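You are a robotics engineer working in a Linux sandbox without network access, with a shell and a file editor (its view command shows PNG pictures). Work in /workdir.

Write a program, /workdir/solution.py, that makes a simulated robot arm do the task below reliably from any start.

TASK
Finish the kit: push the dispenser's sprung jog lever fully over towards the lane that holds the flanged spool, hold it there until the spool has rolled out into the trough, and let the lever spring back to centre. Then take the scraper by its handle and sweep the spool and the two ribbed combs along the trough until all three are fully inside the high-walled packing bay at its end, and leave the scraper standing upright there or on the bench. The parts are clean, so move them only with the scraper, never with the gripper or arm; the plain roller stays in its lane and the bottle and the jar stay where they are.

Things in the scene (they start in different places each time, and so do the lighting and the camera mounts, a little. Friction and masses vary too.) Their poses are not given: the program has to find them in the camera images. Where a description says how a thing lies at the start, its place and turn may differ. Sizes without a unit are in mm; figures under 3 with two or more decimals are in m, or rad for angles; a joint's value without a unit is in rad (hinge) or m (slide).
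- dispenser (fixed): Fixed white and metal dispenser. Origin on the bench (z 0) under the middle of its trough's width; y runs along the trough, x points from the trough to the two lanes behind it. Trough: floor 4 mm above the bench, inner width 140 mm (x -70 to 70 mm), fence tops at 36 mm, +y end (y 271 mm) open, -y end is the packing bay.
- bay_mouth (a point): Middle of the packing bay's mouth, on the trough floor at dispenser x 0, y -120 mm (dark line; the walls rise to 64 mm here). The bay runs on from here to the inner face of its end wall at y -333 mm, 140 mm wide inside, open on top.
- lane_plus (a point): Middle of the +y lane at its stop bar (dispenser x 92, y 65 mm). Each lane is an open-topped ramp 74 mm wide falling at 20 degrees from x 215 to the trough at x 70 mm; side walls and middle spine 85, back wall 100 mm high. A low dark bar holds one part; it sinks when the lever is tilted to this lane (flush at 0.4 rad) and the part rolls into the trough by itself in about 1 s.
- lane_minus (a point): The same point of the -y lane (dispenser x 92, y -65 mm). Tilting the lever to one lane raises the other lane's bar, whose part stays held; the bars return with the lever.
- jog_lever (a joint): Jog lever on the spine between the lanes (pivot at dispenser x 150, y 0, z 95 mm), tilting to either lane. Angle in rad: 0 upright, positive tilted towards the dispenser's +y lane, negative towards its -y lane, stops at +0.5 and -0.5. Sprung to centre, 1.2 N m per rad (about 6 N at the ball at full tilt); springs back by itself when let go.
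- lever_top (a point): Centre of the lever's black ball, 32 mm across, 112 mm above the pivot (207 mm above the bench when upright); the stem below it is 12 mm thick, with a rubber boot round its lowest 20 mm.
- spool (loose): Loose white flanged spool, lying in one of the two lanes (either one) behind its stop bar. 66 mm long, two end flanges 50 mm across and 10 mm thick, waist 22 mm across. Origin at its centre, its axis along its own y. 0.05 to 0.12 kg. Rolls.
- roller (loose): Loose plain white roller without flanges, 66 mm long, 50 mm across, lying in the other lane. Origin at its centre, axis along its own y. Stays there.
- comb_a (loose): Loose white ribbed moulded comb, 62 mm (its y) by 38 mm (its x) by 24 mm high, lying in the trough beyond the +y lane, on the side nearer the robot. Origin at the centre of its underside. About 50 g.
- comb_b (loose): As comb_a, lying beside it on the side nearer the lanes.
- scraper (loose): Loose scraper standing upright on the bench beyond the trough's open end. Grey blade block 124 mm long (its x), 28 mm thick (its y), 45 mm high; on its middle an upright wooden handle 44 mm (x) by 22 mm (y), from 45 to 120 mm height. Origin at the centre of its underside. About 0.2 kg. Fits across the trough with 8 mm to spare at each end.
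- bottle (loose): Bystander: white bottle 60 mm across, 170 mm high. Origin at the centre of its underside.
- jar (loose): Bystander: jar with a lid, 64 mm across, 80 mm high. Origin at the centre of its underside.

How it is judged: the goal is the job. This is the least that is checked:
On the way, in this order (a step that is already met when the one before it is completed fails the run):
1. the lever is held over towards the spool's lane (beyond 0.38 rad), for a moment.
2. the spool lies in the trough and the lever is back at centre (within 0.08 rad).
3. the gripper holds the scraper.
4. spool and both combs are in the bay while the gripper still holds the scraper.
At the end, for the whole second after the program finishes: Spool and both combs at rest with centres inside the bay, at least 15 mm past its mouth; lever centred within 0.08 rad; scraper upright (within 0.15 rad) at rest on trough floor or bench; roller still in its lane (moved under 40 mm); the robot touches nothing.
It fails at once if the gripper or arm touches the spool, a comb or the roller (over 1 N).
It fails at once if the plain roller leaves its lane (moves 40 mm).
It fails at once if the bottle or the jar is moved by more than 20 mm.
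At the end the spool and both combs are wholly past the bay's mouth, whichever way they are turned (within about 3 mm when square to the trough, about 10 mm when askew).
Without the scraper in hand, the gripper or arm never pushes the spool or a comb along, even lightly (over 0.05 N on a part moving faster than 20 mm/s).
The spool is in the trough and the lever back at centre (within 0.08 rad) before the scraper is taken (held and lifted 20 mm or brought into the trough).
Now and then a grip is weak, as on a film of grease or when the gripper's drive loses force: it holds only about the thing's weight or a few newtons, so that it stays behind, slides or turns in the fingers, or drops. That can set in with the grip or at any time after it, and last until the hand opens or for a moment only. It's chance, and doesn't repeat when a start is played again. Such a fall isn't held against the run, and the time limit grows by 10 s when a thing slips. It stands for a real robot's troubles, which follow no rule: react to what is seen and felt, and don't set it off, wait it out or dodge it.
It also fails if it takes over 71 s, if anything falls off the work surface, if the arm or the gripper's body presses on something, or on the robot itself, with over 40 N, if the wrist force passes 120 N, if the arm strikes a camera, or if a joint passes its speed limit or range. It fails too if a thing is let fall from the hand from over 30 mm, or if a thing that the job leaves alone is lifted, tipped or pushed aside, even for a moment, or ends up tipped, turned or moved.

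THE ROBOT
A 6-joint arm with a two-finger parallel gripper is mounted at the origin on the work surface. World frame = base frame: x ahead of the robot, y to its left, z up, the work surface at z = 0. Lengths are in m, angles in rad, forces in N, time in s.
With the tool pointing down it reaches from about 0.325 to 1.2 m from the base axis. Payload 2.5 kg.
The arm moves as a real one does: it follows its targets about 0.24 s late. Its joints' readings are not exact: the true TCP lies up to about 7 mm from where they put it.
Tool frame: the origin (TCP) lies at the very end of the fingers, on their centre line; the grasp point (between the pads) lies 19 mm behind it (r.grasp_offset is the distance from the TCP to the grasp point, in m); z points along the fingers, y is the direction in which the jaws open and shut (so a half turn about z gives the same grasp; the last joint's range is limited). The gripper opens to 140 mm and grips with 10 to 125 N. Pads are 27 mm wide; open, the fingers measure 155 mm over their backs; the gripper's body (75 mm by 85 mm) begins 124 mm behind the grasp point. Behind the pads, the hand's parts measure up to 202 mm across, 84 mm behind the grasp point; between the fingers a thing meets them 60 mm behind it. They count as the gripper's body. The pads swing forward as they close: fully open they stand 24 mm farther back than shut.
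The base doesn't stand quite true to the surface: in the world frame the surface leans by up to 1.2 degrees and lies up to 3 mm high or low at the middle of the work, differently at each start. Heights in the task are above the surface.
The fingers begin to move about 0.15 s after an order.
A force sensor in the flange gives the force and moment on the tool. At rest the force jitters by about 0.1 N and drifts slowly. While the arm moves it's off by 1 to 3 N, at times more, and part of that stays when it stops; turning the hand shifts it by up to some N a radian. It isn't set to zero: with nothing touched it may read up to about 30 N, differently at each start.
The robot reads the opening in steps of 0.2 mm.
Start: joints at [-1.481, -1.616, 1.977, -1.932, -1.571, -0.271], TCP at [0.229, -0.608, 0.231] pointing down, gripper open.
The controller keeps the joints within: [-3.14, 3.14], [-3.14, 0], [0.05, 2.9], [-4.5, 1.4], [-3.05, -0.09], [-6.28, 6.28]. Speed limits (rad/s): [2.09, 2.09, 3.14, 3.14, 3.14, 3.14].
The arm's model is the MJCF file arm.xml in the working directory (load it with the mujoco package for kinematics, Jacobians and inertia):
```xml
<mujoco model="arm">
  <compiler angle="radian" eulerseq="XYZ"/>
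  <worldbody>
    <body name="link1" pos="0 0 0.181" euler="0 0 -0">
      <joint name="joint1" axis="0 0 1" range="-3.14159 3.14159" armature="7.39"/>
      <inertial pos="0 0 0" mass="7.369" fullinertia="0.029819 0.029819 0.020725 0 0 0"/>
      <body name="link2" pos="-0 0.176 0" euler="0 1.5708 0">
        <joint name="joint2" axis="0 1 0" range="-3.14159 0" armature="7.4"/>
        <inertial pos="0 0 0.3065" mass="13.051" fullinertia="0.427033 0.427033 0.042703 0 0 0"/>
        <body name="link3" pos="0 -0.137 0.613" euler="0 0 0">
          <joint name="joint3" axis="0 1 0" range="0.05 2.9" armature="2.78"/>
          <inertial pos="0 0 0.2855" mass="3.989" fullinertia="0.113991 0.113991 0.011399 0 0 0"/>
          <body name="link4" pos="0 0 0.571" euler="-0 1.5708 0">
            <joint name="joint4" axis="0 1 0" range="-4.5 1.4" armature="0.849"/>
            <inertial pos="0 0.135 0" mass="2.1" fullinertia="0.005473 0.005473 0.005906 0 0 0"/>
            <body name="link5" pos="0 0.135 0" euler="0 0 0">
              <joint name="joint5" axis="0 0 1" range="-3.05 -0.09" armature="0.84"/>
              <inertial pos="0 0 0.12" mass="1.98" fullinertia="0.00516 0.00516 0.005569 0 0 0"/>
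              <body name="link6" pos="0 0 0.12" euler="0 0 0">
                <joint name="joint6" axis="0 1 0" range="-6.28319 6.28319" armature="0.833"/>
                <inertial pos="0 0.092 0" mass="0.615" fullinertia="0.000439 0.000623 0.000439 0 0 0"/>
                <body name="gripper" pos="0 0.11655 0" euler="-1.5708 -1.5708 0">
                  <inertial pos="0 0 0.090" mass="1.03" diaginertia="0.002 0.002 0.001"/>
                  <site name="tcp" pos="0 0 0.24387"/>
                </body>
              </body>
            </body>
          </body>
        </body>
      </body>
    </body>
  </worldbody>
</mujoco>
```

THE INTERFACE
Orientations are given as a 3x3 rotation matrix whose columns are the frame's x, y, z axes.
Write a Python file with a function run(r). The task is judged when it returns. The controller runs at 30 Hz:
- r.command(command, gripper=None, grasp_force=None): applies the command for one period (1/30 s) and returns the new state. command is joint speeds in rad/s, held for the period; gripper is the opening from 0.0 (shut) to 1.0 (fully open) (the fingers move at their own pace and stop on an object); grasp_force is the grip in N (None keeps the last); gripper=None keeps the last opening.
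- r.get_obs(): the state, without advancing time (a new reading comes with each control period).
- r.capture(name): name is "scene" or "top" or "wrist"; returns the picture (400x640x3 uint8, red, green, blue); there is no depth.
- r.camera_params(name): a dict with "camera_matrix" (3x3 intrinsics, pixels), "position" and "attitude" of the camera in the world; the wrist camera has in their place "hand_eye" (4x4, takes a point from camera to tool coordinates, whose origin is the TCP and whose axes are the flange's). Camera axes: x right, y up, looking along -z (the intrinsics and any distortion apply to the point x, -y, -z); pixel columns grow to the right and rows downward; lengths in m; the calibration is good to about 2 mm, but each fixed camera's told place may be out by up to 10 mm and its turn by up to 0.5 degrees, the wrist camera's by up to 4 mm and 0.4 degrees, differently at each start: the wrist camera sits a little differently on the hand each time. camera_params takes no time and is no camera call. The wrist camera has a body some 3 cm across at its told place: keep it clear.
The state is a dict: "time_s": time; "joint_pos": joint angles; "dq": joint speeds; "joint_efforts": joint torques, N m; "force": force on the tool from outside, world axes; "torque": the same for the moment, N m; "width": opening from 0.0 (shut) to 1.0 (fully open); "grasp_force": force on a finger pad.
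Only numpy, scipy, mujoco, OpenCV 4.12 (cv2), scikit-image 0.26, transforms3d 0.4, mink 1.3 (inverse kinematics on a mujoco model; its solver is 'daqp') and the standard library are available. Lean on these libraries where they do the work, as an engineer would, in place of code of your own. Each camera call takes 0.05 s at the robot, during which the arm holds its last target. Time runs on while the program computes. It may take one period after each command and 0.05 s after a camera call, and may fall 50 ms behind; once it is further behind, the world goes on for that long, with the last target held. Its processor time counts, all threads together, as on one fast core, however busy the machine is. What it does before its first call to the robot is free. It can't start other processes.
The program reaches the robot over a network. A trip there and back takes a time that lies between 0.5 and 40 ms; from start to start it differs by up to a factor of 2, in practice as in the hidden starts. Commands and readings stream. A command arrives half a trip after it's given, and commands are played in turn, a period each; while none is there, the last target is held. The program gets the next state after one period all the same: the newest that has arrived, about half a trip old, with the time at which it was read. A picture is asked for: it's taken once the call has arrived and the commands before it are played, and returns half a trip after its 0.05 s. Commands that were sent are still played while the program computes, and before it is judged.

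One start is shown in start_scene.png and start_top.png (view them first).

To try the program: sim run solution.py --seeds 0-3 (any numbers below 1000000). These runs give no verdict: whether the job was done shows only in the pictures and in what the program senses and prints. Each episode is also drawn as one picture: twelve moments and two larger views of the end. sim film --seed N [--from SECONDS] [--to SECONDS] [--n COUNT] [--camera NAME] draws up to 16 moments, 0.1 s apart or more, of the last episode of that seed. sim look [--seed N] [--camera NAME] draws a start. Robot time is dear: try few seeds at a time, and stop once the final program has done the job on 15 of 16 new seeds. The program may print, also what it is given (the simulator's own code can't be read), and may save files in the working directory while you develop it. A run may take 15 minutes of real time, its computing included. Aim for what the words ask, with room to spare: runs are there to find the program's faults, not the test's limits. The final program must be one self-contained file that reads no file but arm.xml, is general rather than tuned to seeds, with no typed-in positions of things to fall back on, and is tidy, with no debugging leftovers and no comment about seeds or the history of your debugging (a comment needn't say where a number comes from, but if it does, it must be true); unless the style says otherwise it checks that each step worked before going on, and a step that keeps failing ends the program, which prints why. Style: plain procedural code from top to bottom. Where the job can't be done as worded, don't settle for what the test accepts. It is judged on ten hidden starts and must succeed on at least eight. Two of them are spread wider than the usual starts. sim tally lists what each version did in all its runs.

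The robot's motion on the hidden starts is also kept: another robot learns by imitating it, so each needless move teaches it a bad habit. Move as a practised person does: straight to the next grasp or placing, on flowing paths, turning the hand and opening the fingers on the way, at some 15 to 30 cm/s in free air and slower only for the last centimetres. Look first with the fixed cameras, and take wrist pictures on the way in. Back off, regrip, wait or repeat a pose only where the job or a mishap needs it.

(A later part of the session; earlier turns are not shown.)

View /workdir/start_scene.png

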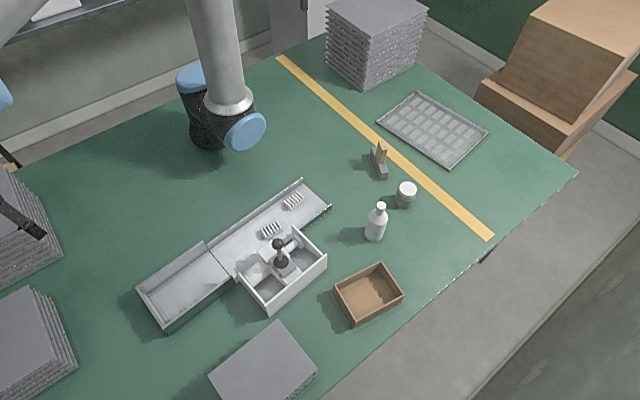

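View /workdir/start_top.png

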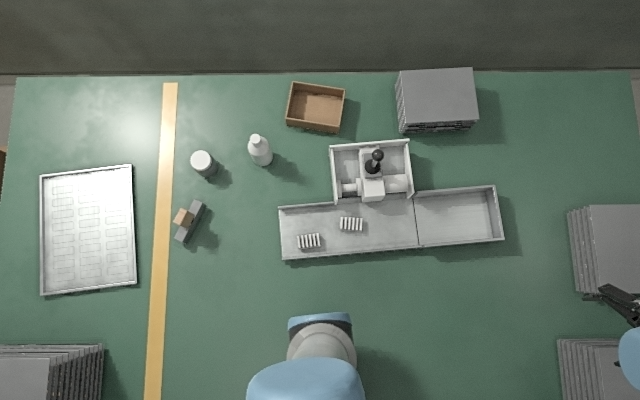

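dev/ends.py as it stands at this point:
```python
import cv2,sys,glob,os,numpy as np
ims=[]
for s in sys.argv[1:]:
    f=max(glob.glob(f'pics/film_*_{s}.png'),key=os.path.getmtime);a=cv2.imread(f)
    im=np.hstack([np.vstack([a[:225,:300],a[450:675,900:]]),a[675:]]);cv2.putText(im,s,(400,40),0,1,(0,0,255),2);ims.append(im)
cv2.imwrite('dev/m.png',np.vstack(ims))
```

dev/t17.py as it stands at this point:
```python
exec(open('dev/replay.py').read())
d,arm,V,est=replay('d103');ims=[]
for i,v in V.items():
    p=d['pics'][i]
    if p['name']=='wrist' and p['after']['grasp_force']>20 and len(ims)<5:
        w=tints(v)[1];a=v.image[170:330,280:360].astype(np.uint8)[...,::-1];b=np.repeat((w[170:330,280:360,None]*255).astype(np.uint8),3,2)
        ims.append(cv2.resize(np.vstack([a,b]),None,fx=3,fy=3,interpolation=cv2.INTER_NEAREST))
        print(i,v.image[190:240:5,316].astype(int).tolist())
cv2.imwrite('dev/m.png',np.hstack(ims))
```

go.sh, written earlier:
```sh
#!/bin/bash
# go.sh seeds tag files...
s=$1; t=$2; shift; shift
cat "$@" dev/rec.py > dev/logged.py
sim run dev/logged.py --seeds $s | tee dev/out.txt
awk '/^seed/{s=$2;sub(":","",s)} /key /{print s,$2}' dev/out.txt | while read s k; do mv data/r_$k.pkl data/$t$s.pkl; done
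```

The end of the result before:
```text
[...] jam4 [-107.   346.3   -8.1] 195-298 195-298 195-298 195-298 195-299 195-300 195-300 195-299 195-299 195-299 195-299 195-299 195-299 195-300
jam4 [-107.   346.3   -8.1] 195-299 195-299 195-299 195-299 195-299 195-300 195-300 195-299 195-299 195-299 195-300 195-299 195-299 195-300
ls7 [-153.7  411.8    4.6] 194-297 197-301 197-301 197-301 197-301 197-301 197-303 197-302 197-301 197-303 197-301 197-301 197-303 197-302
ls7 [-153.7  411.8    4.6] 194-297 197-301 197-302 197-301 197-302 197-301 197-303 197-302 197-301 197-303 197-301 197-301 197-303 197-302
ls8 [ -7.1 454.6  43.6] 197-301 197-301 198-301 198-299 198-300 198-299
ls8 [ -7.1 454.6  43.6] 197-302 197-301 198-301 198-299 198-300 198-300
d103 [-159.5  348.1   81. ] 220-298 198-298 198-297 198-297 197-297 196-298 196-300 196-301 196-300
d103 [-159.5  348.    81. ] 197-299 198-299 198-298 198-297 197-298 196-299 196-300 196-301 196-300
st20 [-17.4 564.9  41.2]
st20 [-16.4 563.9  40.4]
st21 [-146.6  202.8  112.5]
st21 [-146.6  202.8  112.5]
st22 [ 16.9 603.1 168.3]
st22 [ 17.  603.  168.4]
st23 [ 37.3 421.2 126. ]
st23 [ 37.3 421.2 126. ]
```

```bash
cd /workdir; grep -v '#DBG' dev/main.py > solution.py; sim run solution.py --seeds 104-107 | grep -v drawn; python dev/ends.py 104 105 106 107
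```

View /workdir/dev/m.png

```text
seed 104: ran (28.27 s, 1.32 s of it while the program computed)
  peaks (forces smoothed over 0.04 s; joint_speed as a share of its limit): {'wrist_N': 21.49, 'joint_speed': 0.45}
  printed:
    Done: the spool and both combs are in the bay, and the scraper stands at its mouth.
seed 105: ran (20.37 s, 1.12 s of it while the program computed)
  peaks (forces smoothed over 0.04 s; joint_speed as a share of its limit): {'wrist_N': 22.09, 'joint_speed': 0.54}
  printed:
    Done: the spool and both combs are in the bay, and the scraper stands at its mouth.
seed 106: ran (26.53 s, 0.92 s of it while the program computed)
  peaks (forces smoothed over 0.04 s; joint_speed as a share of its limit): {'wrist_N': 17.41, 'joint_speed': 0.47}
  printed:
    Done: the spool and both combs are in the bay, and the scraper stands at its mouth.
seed 107: ran (18.74 s, 1.11 s of it while the program computed)
  peaks (forces smoothed over 0.04 s; joint_speed as a share of its limit): {'wrist_N': 24.36, 'joint_speed': 0.44}
  printed:
    Done: the spool and both combs are in the bay, and the scraper stands at its mouth.
4 run
```

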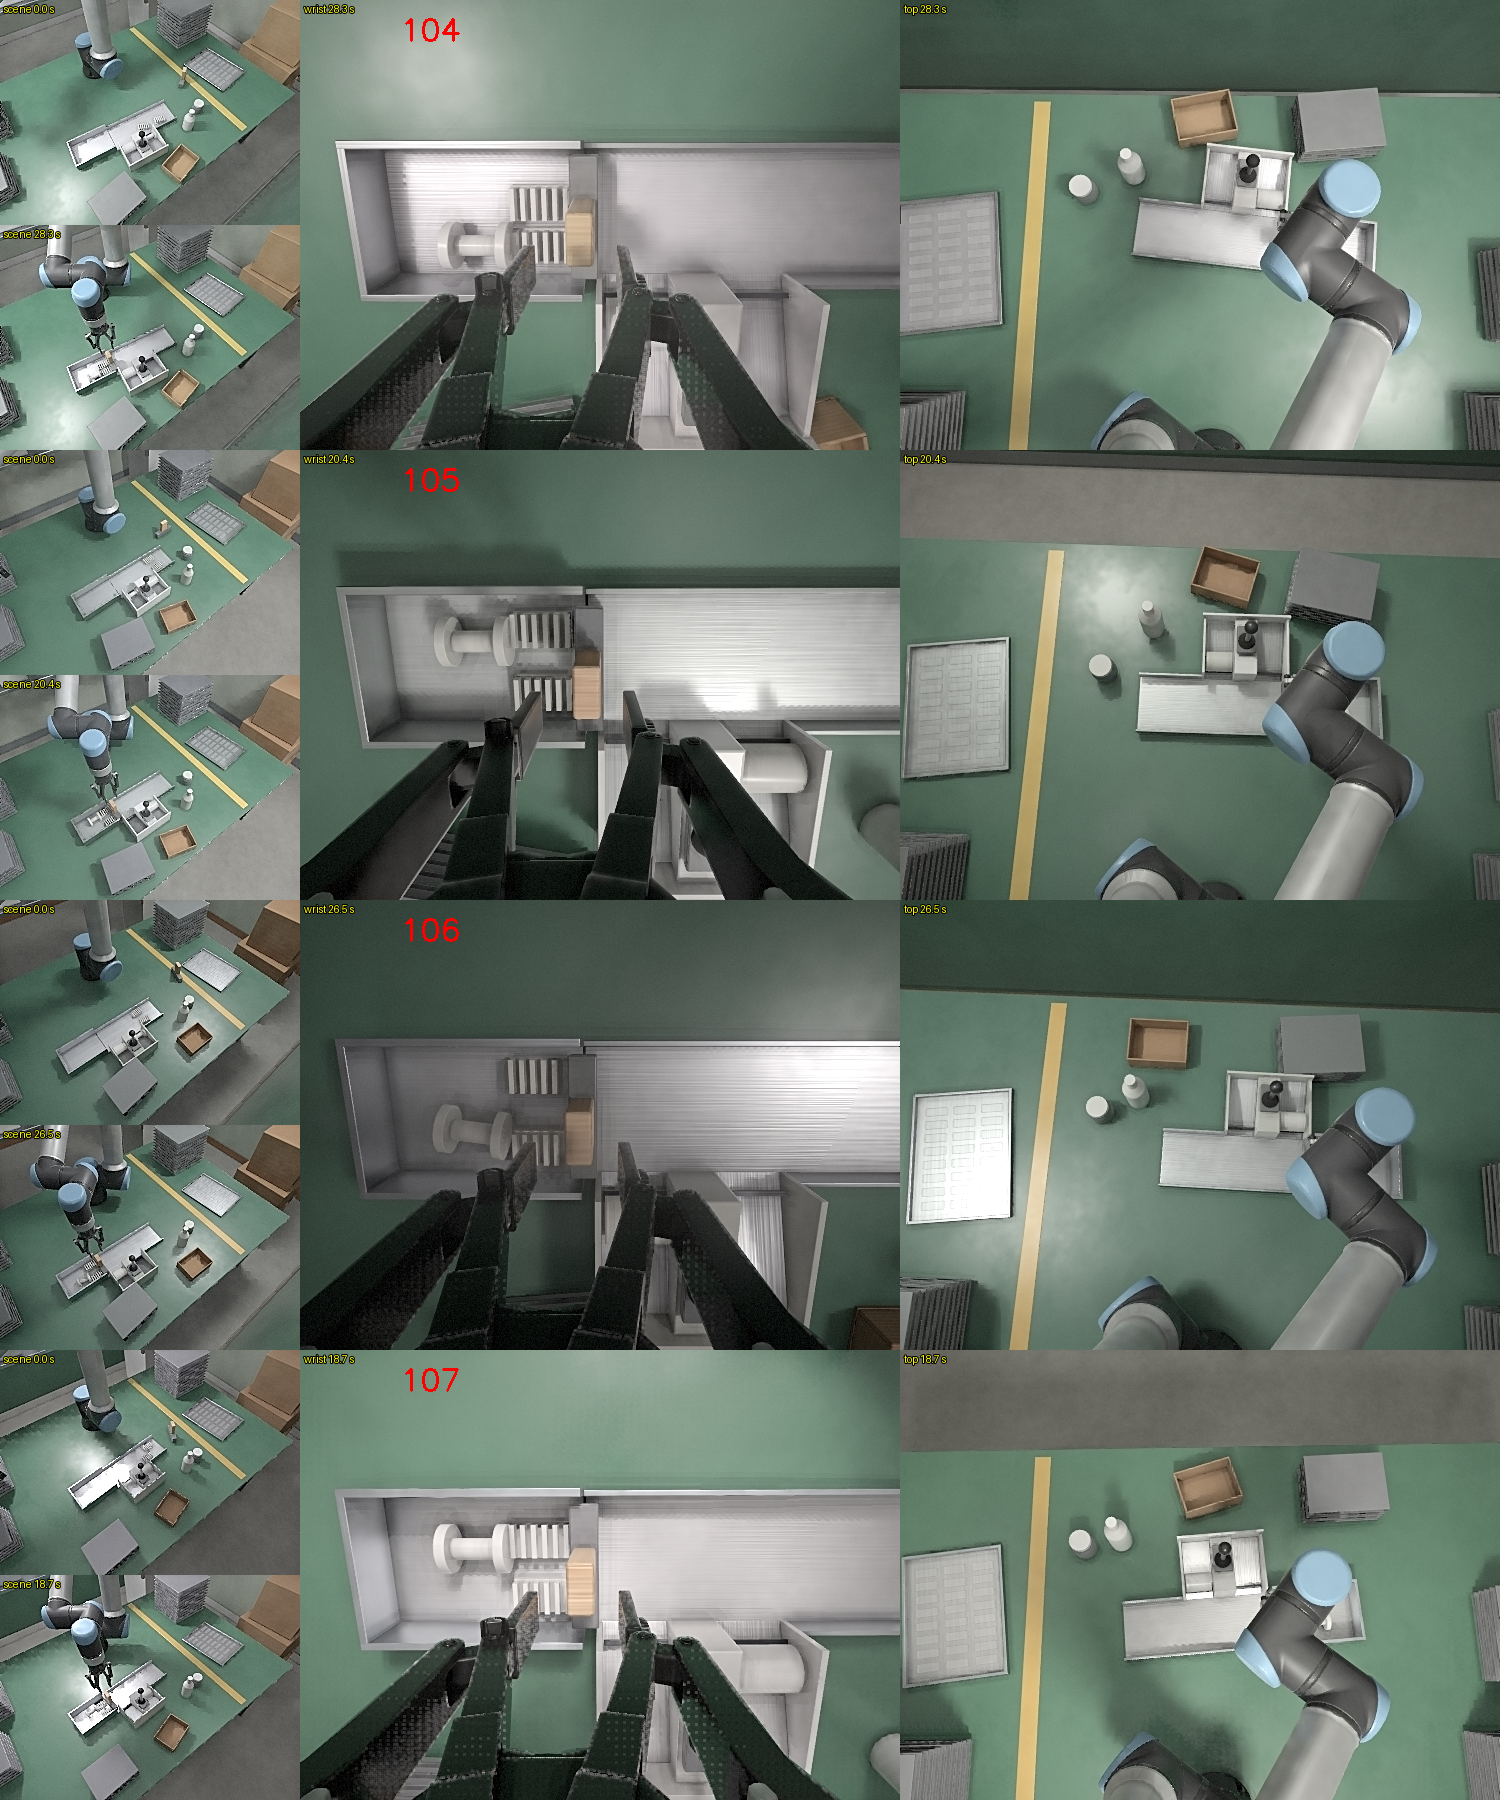

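```bash
cd /workdir; sim run solution.py --seeds 108-111 | grep -v drawn; python dev/ends.py 108 109 110 111
```

View /workdir/dev/m.png

```text
seed 108: stopped at 22.84 s: the force at the wrist passed 120 N (22.84 s, 0.88 s of it while the program computed)
  peaks (forces smoothed over 0.04 s; joint_speed as a share of its limit): {'wrist_N': 120.41, 'joint_speed': 0.49}
  printed:
    The scraper slipped; taking it again.
    The scraper slipped; taking it again.
seed 109: ran (18.84 s, 1.45 s of it while the program computed)
  peaks (forces smoothed over 0.04 s; joint_speed as a share of its limit): {'wrist_N': 20.89, 'joint_speed': 0.56}
  printed:
    Done: the spool and both combs are in the bay, and the scraper stands at its mouth.
seed 110: ran (28.45 s, 1.12 s of it while the program computed)
  peaks (forces smoothed over 0.04 s; joint_speed as a share of its limit): {'wrist_N': 20.81, 'joint_speed': 0.41}
  printed:
    Done: the spool and both combs are in the bay, and the scraper stands at its mouth.
seed 111: ran (28.85 s, 1.24 s of it while the program computed)
  peaks (forces smoothed over 0.04 s; joint_speed as a share of its limit): {'wrist_N': 17.03, 'joint_speed': 0.47}
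  printed:
    Done: the spool and both combs are in the bay, and the scraper stands at its mouth.
4 run
```

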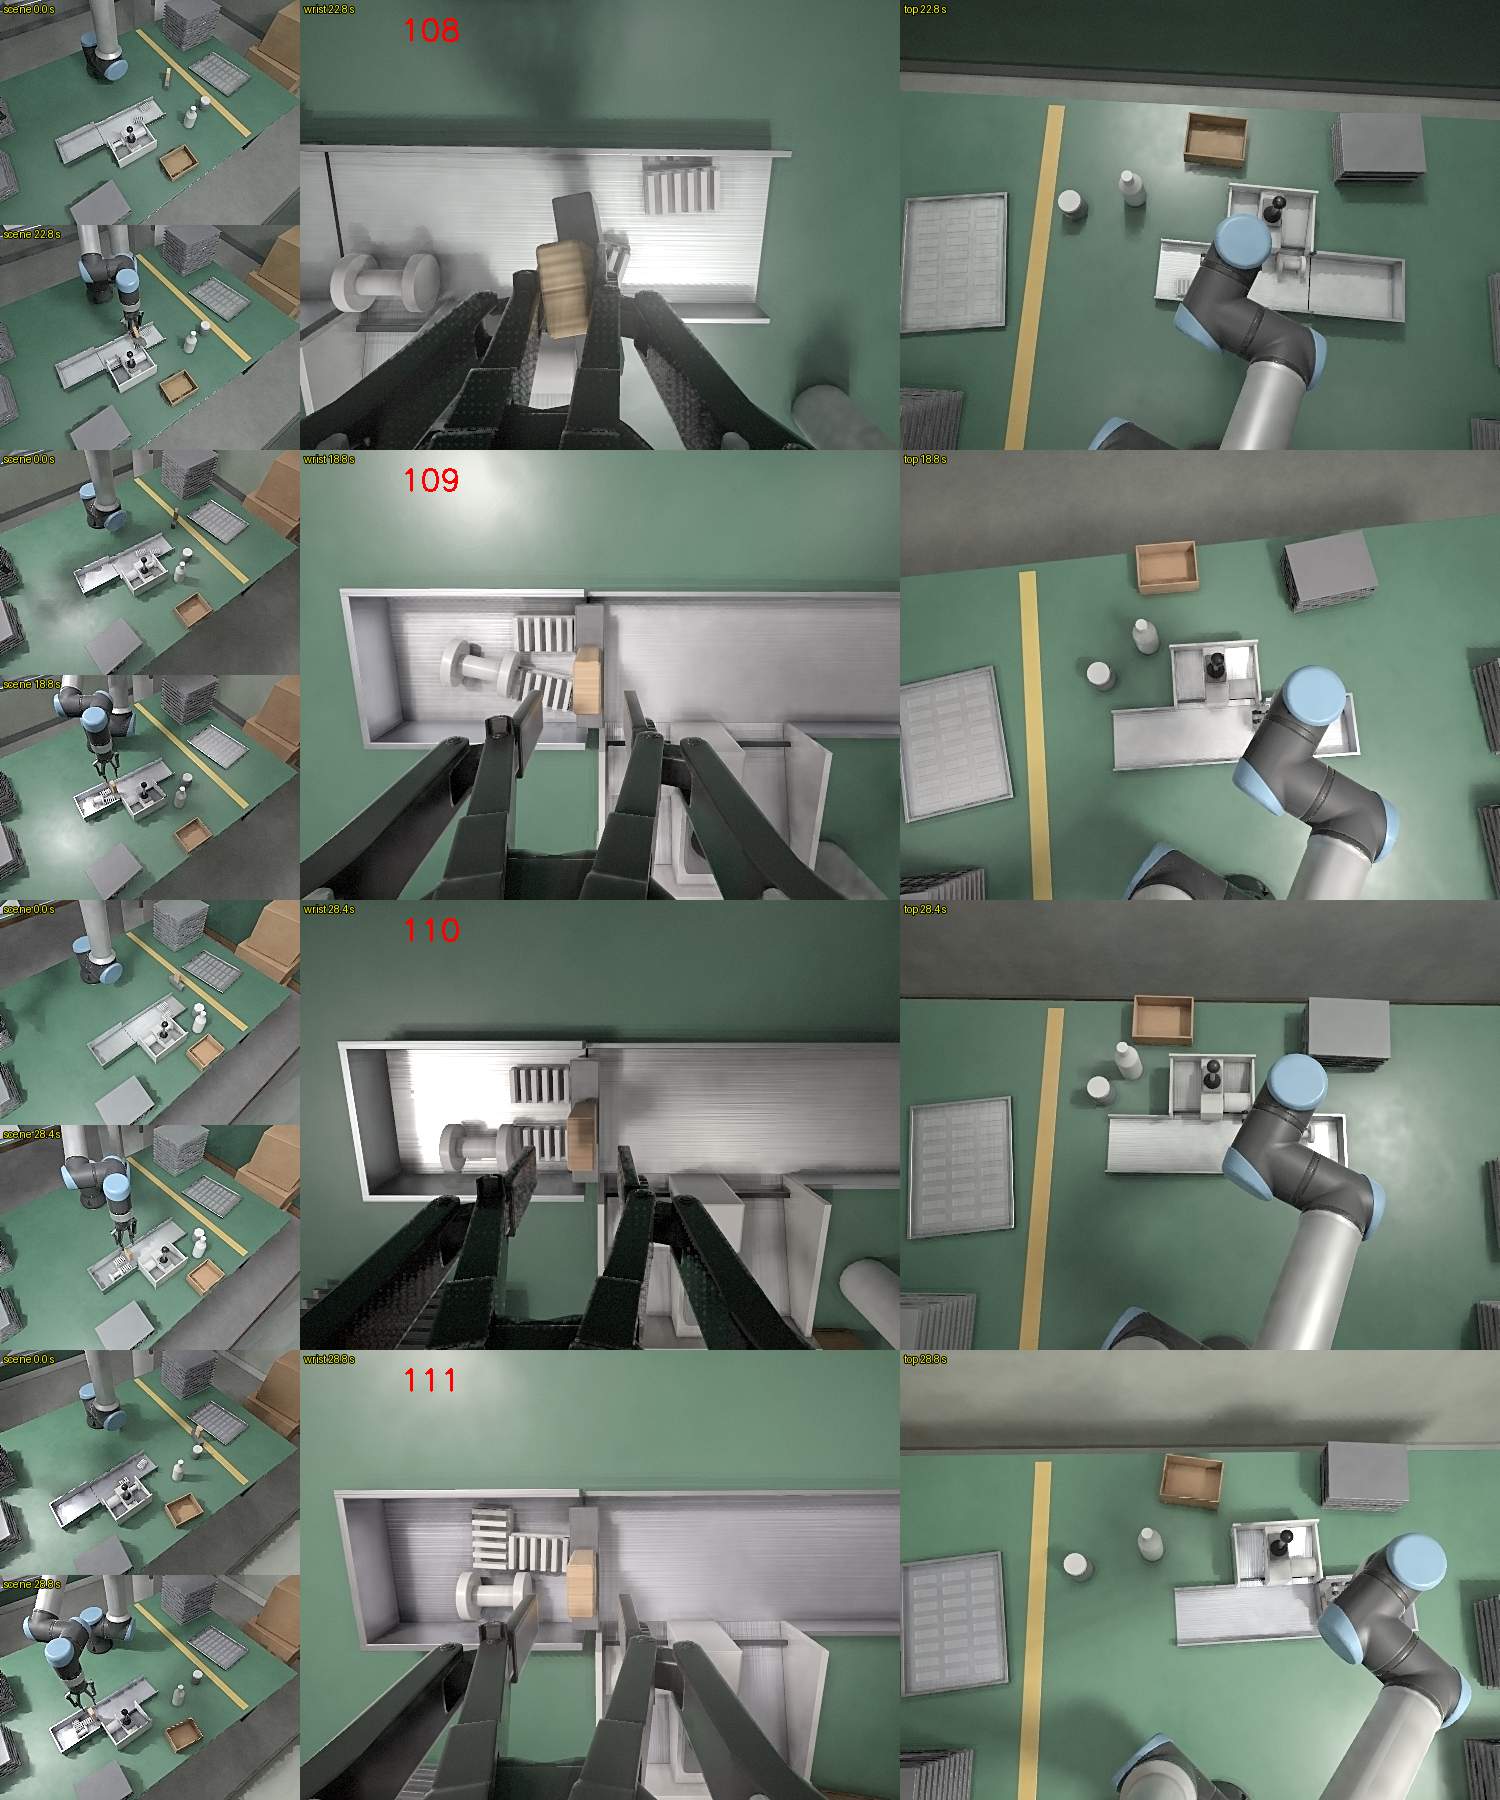

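```bash
cd /workdir; sim film --seed 108 --from 11 --to 18.5 --n 16 --camera wrist; sim film --seed 108 --from 18.3 --to 22.8 --n 16 --camera wrist; sim film --seed 108 --from 14 --to 22.8 --n 9 --camera scene
```

View /workdir/pics/part_4_108.png

View /workdir/pics/part_5_108.png

View /workdir/pics/part_6_108.png

```text
picture: /workdir/pics/part_4_108.png
picture: /workdir/pics/part_5_108.png
picture: /workdir/pics/part_6_108.png
```

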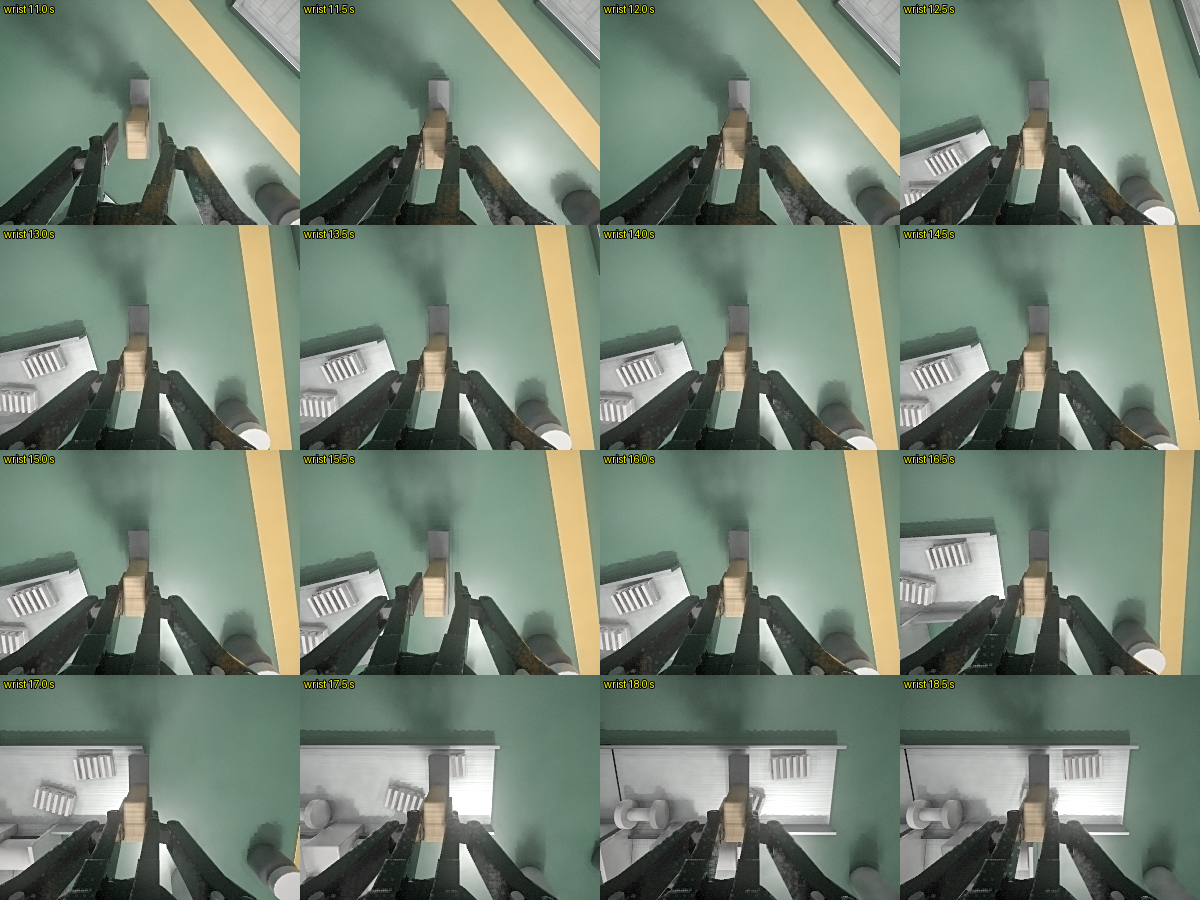

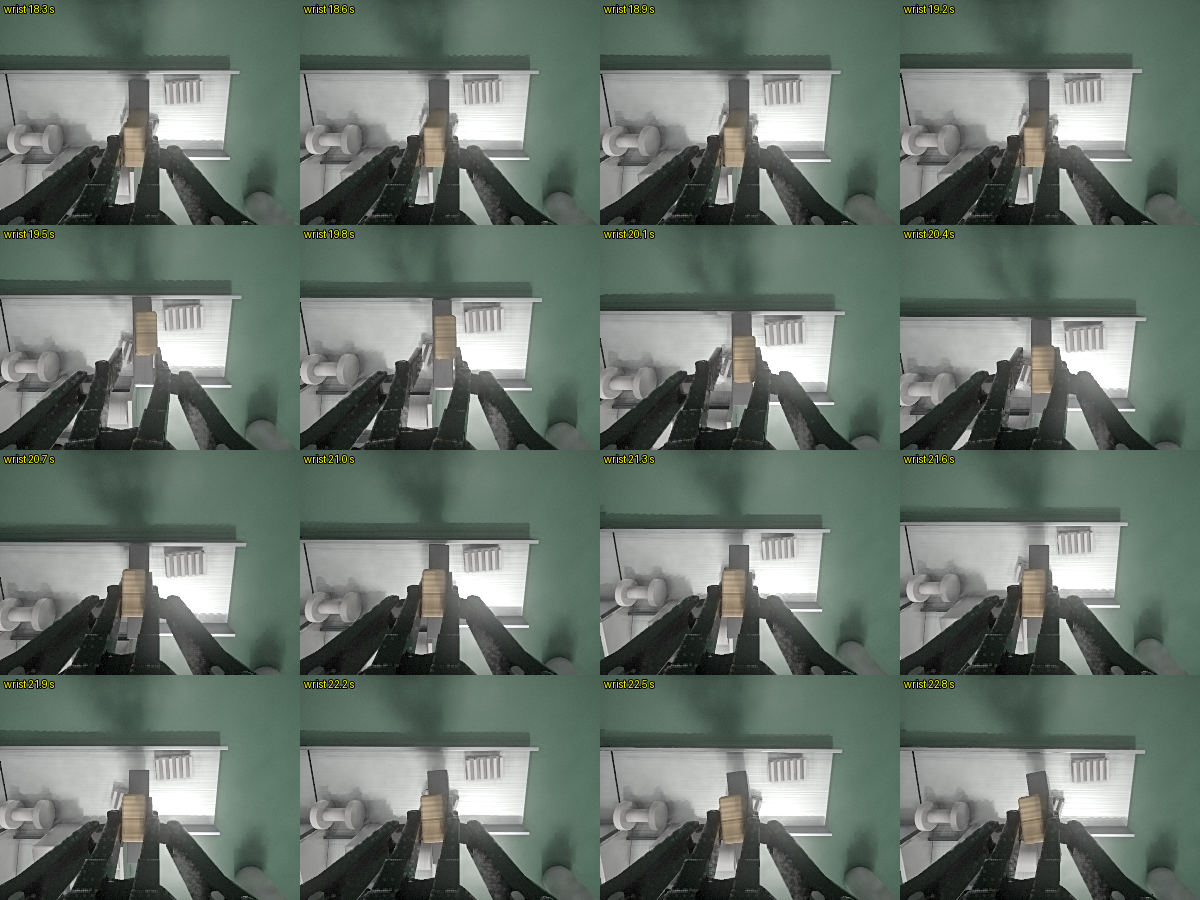

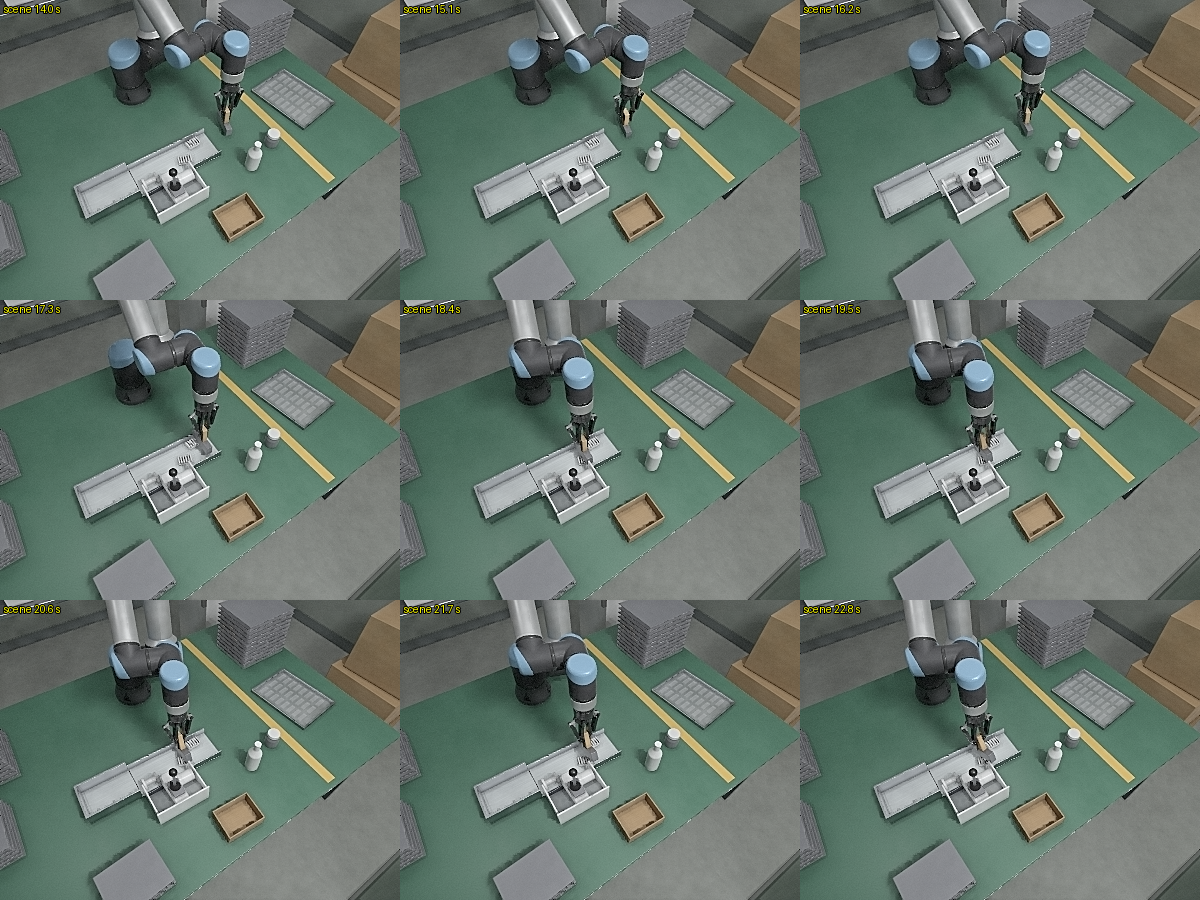

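```bash
cd /workdir; export OMP_NUM_THREADS=1; dev/go.sh 108 d dev/main.py | grep -v 'lane\|lever'; sed -i "s/d103/d108/; s/280:360/265:345/g" dev/t17.py; python dev/t17.py
```

View /workdir/dev/m.png

```text
seed 108: ran (45.51 s, 1.96 s of it while the program computed)
  peaks (forces smoothed over 0.04 s; joint_speed as a share of its limit): {'wrist_N': 35.18, 'joint_speed': 0.49}
  printed:
    1.5167 [0.14  0.51  0.08  0.195 0.355 0.17 ]
    t=3.84 look 0.85 [  7.2   1.8   1.1   4.5 -27.4   3.5] hand [  130.  -125.   246. -3089.]
    t=6.47 look 0.94 [ 1.1  1.5  0.6 -1.4 -2.6 -3.2] hand [  151.   -30.   178. -3141.]
      spool [-0.024 -0.064  0.029  0.   ] 0.44
    t=6.60 look 0.94 [ 0.6  0.9  0.3 -0.7 -2.3 -1.7] hand [  150.   -29.   179. -3141.]
      spool [-0.013 -0.064  0.029  0.   ] 0.43
    t=6.72 look 0.93 [ 0.4  0.7  0.2 -0.5 -0.9 -1.3] hand [  150.   -29.   179. -3140.]
      spool [-0.003 -0.064  0.029  0.   ] 0.5
    t=6.86 look 0.92 [ 0.4  0.5  0.2 -0.7 -0.8 -0.7] hand [  150.   -29.   179. -3141.]
      spool [ 0.007 -0.064  0.029  0.   ] 0.5
    t=6.99 look 0.93 [ 0.4  0.5  0.2 -0.6 -1.  -0.9] hand [  150.   -28.   179. -3141.]
      spool [ 0.017 -0.064  0.029  0.   ] 0.48
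    t=7.12 look 0.93 [ 0.2  0.3  0.1 -0.2 -0.6 -0.4] hand [  150.   -28.   179. -3141.]
      spool [ 0.026 -0.065  0.029  0.   ] 0.49
    t=7.26 look 0.92 [ 0.2  0.3  0.1 -0.1 -0.5 -0.4] hand [  150.   -28.   179. -3141.]
      spool [ 0.034 -0.065  0.029  0.   ] 0.47
    t=7.39 look 0.91 [ 0.2  0.3  0.1 -0.1 -0.6 -0.4] hand [  150.   -28.   179. -3141.]
      spool [ 0.042 -0.065  0.029  0.   ] 0.46
    t=7.58 look 0.91 [ 0.2  0.3  0.1 -0.4 -0.5 -0.5] hand [  150.   -28.   179. -3141.]
      spool [ 0.053 -0.064  0.029  0.   ] 0.48
    t=7.70 look 0.91 [ 0.2  0.2  0.2 -0.5 -0.6 -0.5] hand [  150.   -28.   179. -3141.]
      spool [ 0.06  -0.064  0.029  0.   ] 0.52
    t=7.83 look 0.88 [ 0.2  0.2  0.1 -0.4 -0.7 -0.5] hand [  150.   -28.   178. -3141.]
      spool [ 0.065 -0.064  0.029  0.   ] 0.53
    t=7.95 look 0.91 [ 0.2  0.2  0.1 -0.3 -0.6 -0.6] hand [  150.   -28.   178. -3141.]
      spool [ 0.064 -0.064  0.029  0.   ] 0.48
    t=8.78 look 0.95 [ 0.2 -0.3 -0.8  0.2 -0.1 -0.1] hand [  144.    40.   205. -3142.]
      spool [ 0.045 -0.064  0.029  0.   ] 0.36
    t=10.63 look 0.70 [-1.3  0.1 -0.7 -0.2  0.1  0.3] hand [ -121.   405.   222. -3792.]
      scraper [-143.1  429.3   -4.4   -1.    -0.1 2417.6] 0.85 [-0.143  0.432  0.06  -3.848]
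    t=12.22 look 0.00 [0. 0. 0. 0. 0. 0.] hand [ -143.   429.    60. -3866.]
      grip [  0.      0.379 -60.338] [-2.478 -1.448]
      spool [ 0.025 -0.065  0.029  0.   ] 0.44
      way 0.036 0.07 [] 0.0011828377951115287 0
    t=12.99 look 0.00 [0. 0. 0. 0. 0. 0.] hand [  -94.   403.    93. -3619.]
      rows [0. 0.]
    t=13.69 look 0.83 [-0.4  0.  -0.8 -0.3  0.2  0.1] hand [   -3.   306.    96. -3158.]
      rows [1. 0.]
    t=14.39 look 0.84 [ 0.2 -0.  -0.2 -0.1 -0.2 -0.8] hand [    1.   181.    96. -3142.]
      rows [5. 0.]
      SLIP 14.3917 0.021327999999999996 58.717875480651855
    The scraper slipped; taking it again.
    t=14.96 look 0.83 [ 0.2  0.3 -0.   0.1 -0.3 -0.1] hand [    1.   180.    96. -3142.]
      regrip [0.005 0.179 0.028] [ 0.001  0.18   0.096 -3.142]
      touch True 25.417474349561918 [-8.  -7.5 -5.6 14.4]
    t=16.16 look 0.86 [ 0.1  0.3  0.   0.2 -0.6 -0.3] hand [    1.   181.    86. -3142.]
      regrip [0.018 0.181 0.028] [ 0.001  0.181  0.086 -3.142]
    t=16.93 look 0.71 [-0.1  0.3 -0.1 -0.1  0.  -0.1] hand [   18.   181.    92. -3142.]
      grip [  0.      1.625 -63.744] [0.604 6.856]
    t=17.35 look 0.84 [ 0.2  0.2 -0.1 -0.   0.3 -0.2] hand [    6.   182.    97. -3142.]
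      rows [-1.     3.252]
      spool [ 0.041 -0.064  0.029  0.   ] 0.39
      touch False 26.87905913657518 [-8.3 -8.6 -8.5 -8.3]
    t=20.24 look 0.90 [ 0.1 -0.6 -0.1  0.7 -0.3 -0.3] hand [   -1.   -62.    90. -3142.]
      rows [-3.     3.252]
    The scraper is blocked; trying again.
    t=20.93 look 0.75 [ 0.  -0.8 -0.2  0.2 -0.8 -1.2] hand [   -0.   -52.   122. -3142.]
      rows [-3.     3.252]
      BLOCKED 21.3667 [ 0.424 -1.188  9.351] [ 0.001  0.013  0.112 -3.142]
    t=21.99 look 0.75 [ 0.2 -0.4  0.2  0.5 -1.2 -1.5] hand [    1.     6.   115. -3142.]
      rows [-3.     3.252]
    The scraper is blocked; trying again.
    t=22.68 look 0.81 [ 0.2 -1.2  0.2  0.9 -1.4 -1.2] hand [    1.    46.   119. -3142.]
      rows [-2.     4.252]
    t=23.22 look 0.77 [ 0.3  0.3 -0.2  0.7 -0.5 -0.2] hand [   -0.   115.   102. -3141.]
      rows [-1.     4.252]
      spool [ 0.04  -0.11   0.029 -0.   ] 0.51
    t=24.03 look 0.87 [ 0.1 -0.7  0.3  1.2 -0.8 -0.7] hand [    1.    57.   100. -3197.]
      rows [-2.     5.252]
    t=24.73 look 0.88 [-0.2 -1.  -0.1  0.8 -0.5 -0.3] hand [    1.   -50.   100. -3282.]
      rows [-2.     3.252]
      BLOCKED 25.3333 [ 2.388 20.326  4.362] [ 0.    -0.121  0.1   -3.292]
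    t=25.93 look 0.86 [-0.4 -0.9  0.   0.3 -0.1  0.3] hand [    0.  -110.    99. -3292.]
      rows [-4.     3.252]
      SLIP 25.9333 0.020832 62.74031492328504
    The scraper slipped; taking it again.
    t=26.10 look 0.86 [-0.3 -0.8 -0.   0.4 -0.1  0.3] hand [    0.  -110.    99. -3292.]
      regrip [-0.003 -0.109  0.038] [ 0.    -0.11   0.099 -3.292]
      touch True 25.909187452260827 [-8.6 -8.4 -6.4 14.4]
    t=27.27 look 0.83 [-0.3 -0.7 -0.1  0.1  0.1  0.2] hand [    1.  -110.    89. -3292.]
      regrip [-0.002 -0.11   0.028] [ 0.001 -0.11   0.089 -3.292]
    t=27.73 look 0.85 [-0.4 -0.7 -0.1  0.3 -0.1  0. ] hand [   -1.  -110.    92. -3292.]
      grip [  0.      2.011 -63.627] [-1.118  6.678]
    t=28.43 look 0.84 [-0.  -0.9 -0.2  0.6 -0.2 -1.2] hand [   -0.  -100.   122. -3205.]
      rows [0.    5.796]
    t=29.12 look 0.86 [ 0.3 -1.5  0.1  0.9 -1.3 -0.6] hand [    1.    40.   112. -3143.]
      rows [1.    4.796]
    t=29.64 look 0.78 [ 0.2  0.2 -0.1  0.5 -0.3 -0.1] hand [    0.   116.   101. -3141.]
      rows [2.    5.796]
      spool [-0.048 -0.116  0.029  1.52 ] 0.3
    t=30.43 look 0.81 [-0.3 -0.5  0.2 -0.1 -0.2 -2.6] hand [    0.   178.   102. -2975.]
      rows [3.    4.796]
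      BLOCKED 30.9333 [-5.695 -5.548 30.638] [-0.     0.267  0.093 -2.683]
    t=31.43 look 0.90 [ 0.3  1.7  0.3 -0.  -0.1  0.3] hand [   -0.   274.    98. -2681.]
      rows [2.    4.796]
    The scraper is blocked; trying again.
    t=31.48 look 0.91 [ 0.2  1.1  0.2 -0.  -0.1  0.4] hand [   -0.   274.    99. -2682.]
      regrip [-0.     0.272  0.038] [-0.     0.274  0.099 -2.682]
      touch True 29.325854989024915 [-8.2 -8.6 -6.9 -0.5]
    t=32.52 look 0.90 [ 0.2  0.9  0.3 -0.  -0.2  0.4] hand [    0.   274.    93. -2683.]
      regrip [0.001 0.274 0.032] [ 0.     0.274  0.093 -2.683]
    t=32.98 look 0.87 [ 0.   0.8  0.3  0.  -0.2  0.5] hand [    1.   274.    96. -2683.]
      grip [  0.     -1.028 -63.44 ] [-0.568  3.536]
      BLOCKED 33.3833 [-1.714  2.364 14.086] [ 0.003  0.274  0.095 -2.781]
    t=34.02 look 0.89 [ 0.1  0.6  0.3  0.1 -0.1  0.3] hand [    3.   275.    97. -2700.]
      rows [1.    1.104]
    The scraper is blocked; trying again.
    t=34.08 look 0.89 [ 0.2  0.5  0.3  0.1 -0.1  0.4] hand [    3.   275.    97. -2697.]
      regrip [0.003 0.274 0.036] [ 0.003  0.275  0.097 -2.697]
      touch True 31.177327374578304 [-8.8 -8.8 -8.8  4.1]
    t=34.91 look 0.89 [ 0.1  0.4  0.2 -0.  -0.   0.3] hand [    3.   275.    94. -2694.]
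      regrip [-0.007  0.269 -0.   ] [ 0.003  0.275  0.094 -2.694]
    t=35.88 look 0.83 [-0.2  0.3  0.1 -0.1 -0.1  0.3] hand [   -6.   269.    65. -2694.]
      grip [  0.      0.579 -65.186] [ 7.452 -2.452]
    t=37.23 look 0.83 [ 0.8  0.3  0.3 -0.1 -0.3  1.1] hand [   -0.   182.    72. -2569.]
      rows [-5.  1.]
      SLIP 37.2333 0.021327999999999996 62.589794397354126
    The scraper slipped; taking it again.
    t=37.66 look 0.82 [ 0.4 -0.1  0.1 -0.2 -0.4  0.1] hand [   -0.   181.    72. -2576.]
      regrip [0.002 0.182 0.004] [-0.     0.181  0.072 -2.576]
    t=38.08 look 0.79 [ 0.4 -0.1  0.5 -0.1 -0.5  0.4] hand [   -0.   182.    72. -2569.]
      regrip [0.003 0.184 0.004] [-0.     0.182  0.072 -2.569]
    t=38.58 look 0.83 [ 0.1 -0.2  0.5 -0.2 -0.3  0.5] hand [    3.   184.    69. -2569.]
      grip [  0.     -0.544 -64.924] [ 1.503 -5.548]
    t=39.93 look 0.81 [ 0.5 -0.4  0.4 -0.1 -0.2  1.9] hand [    0.    81.    72. -2598.]
      rows [-2. -2.]
    t=41.29 look 0.91 [ 0.2  0.1  0.5  0.4 -0.7  1. ] hand [    0.   -13.    72. -3265.]
      rows [ 0. -1.]
    t=42.56 look 0.88 [-0.2 -0.7 -0.2 -0.   0.1  0. ] hand [   -0.  -121.    72. -3145.]
      rows [-2. -2.]
      ribs 0.016334392
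      touch True 5.461192530282016 [-9.  -8.2 -7.9 -4.9]
    t=44.12 look 0.84 [-0.4 -0.6 -0.1  0.6 -0.4  0.4] hand [    0.  -121.   162. -3142.]
      standing 0.825531914893617
    Done: the spool and both combs are in the bay, and the scraper stands at its mouth.
    key 969bd9
seed 108 drawn, picture: /workdir/pics/film_57_108.png
1 run
17 [[160, 161, 160], [148, 149, 148], [145, 143, 138], [122, 120, 111], [91, 88, 78], [90, 87, 77], [65, 63, 52], [73, 70, 58], [74, 70, 57], [71, 68, 57]]
19 [[160, 162, 161], [147, 148, 147], [134, 134, 129], [97, 96, 87], [85, 83, 73], [88, 87, 77], [67, 65, 54], [71, 67, 56], [70, 66, 54], [73, 70, 60]]
20 [[96, 99, 96], [89, 92, 88], [82, 83, 77], [79, 80, 73], [76, 78, 71], [77, 78, 71], [70, 71, 63], [74, 74, 65], [75, 74, 65], [73, 71, 63]]
21 [[123, 124, 122], [119, 121, 119], [115, 116, 112], [117, 117, 112], [119, 118, 114], [119, 118, 114], [115, 115, 110], [116, 115, 111], [116, 116, 112], [116, 115, 111]]
22 [[122, 123, 121], [119, 120, 118], [117, 117, 114], [111, 111, 106], [113, 112, 107], [115, 114, 109], [116, 115, 110], [117, 116, 111], [117, 116, 112], [116, 115, 111]]
```

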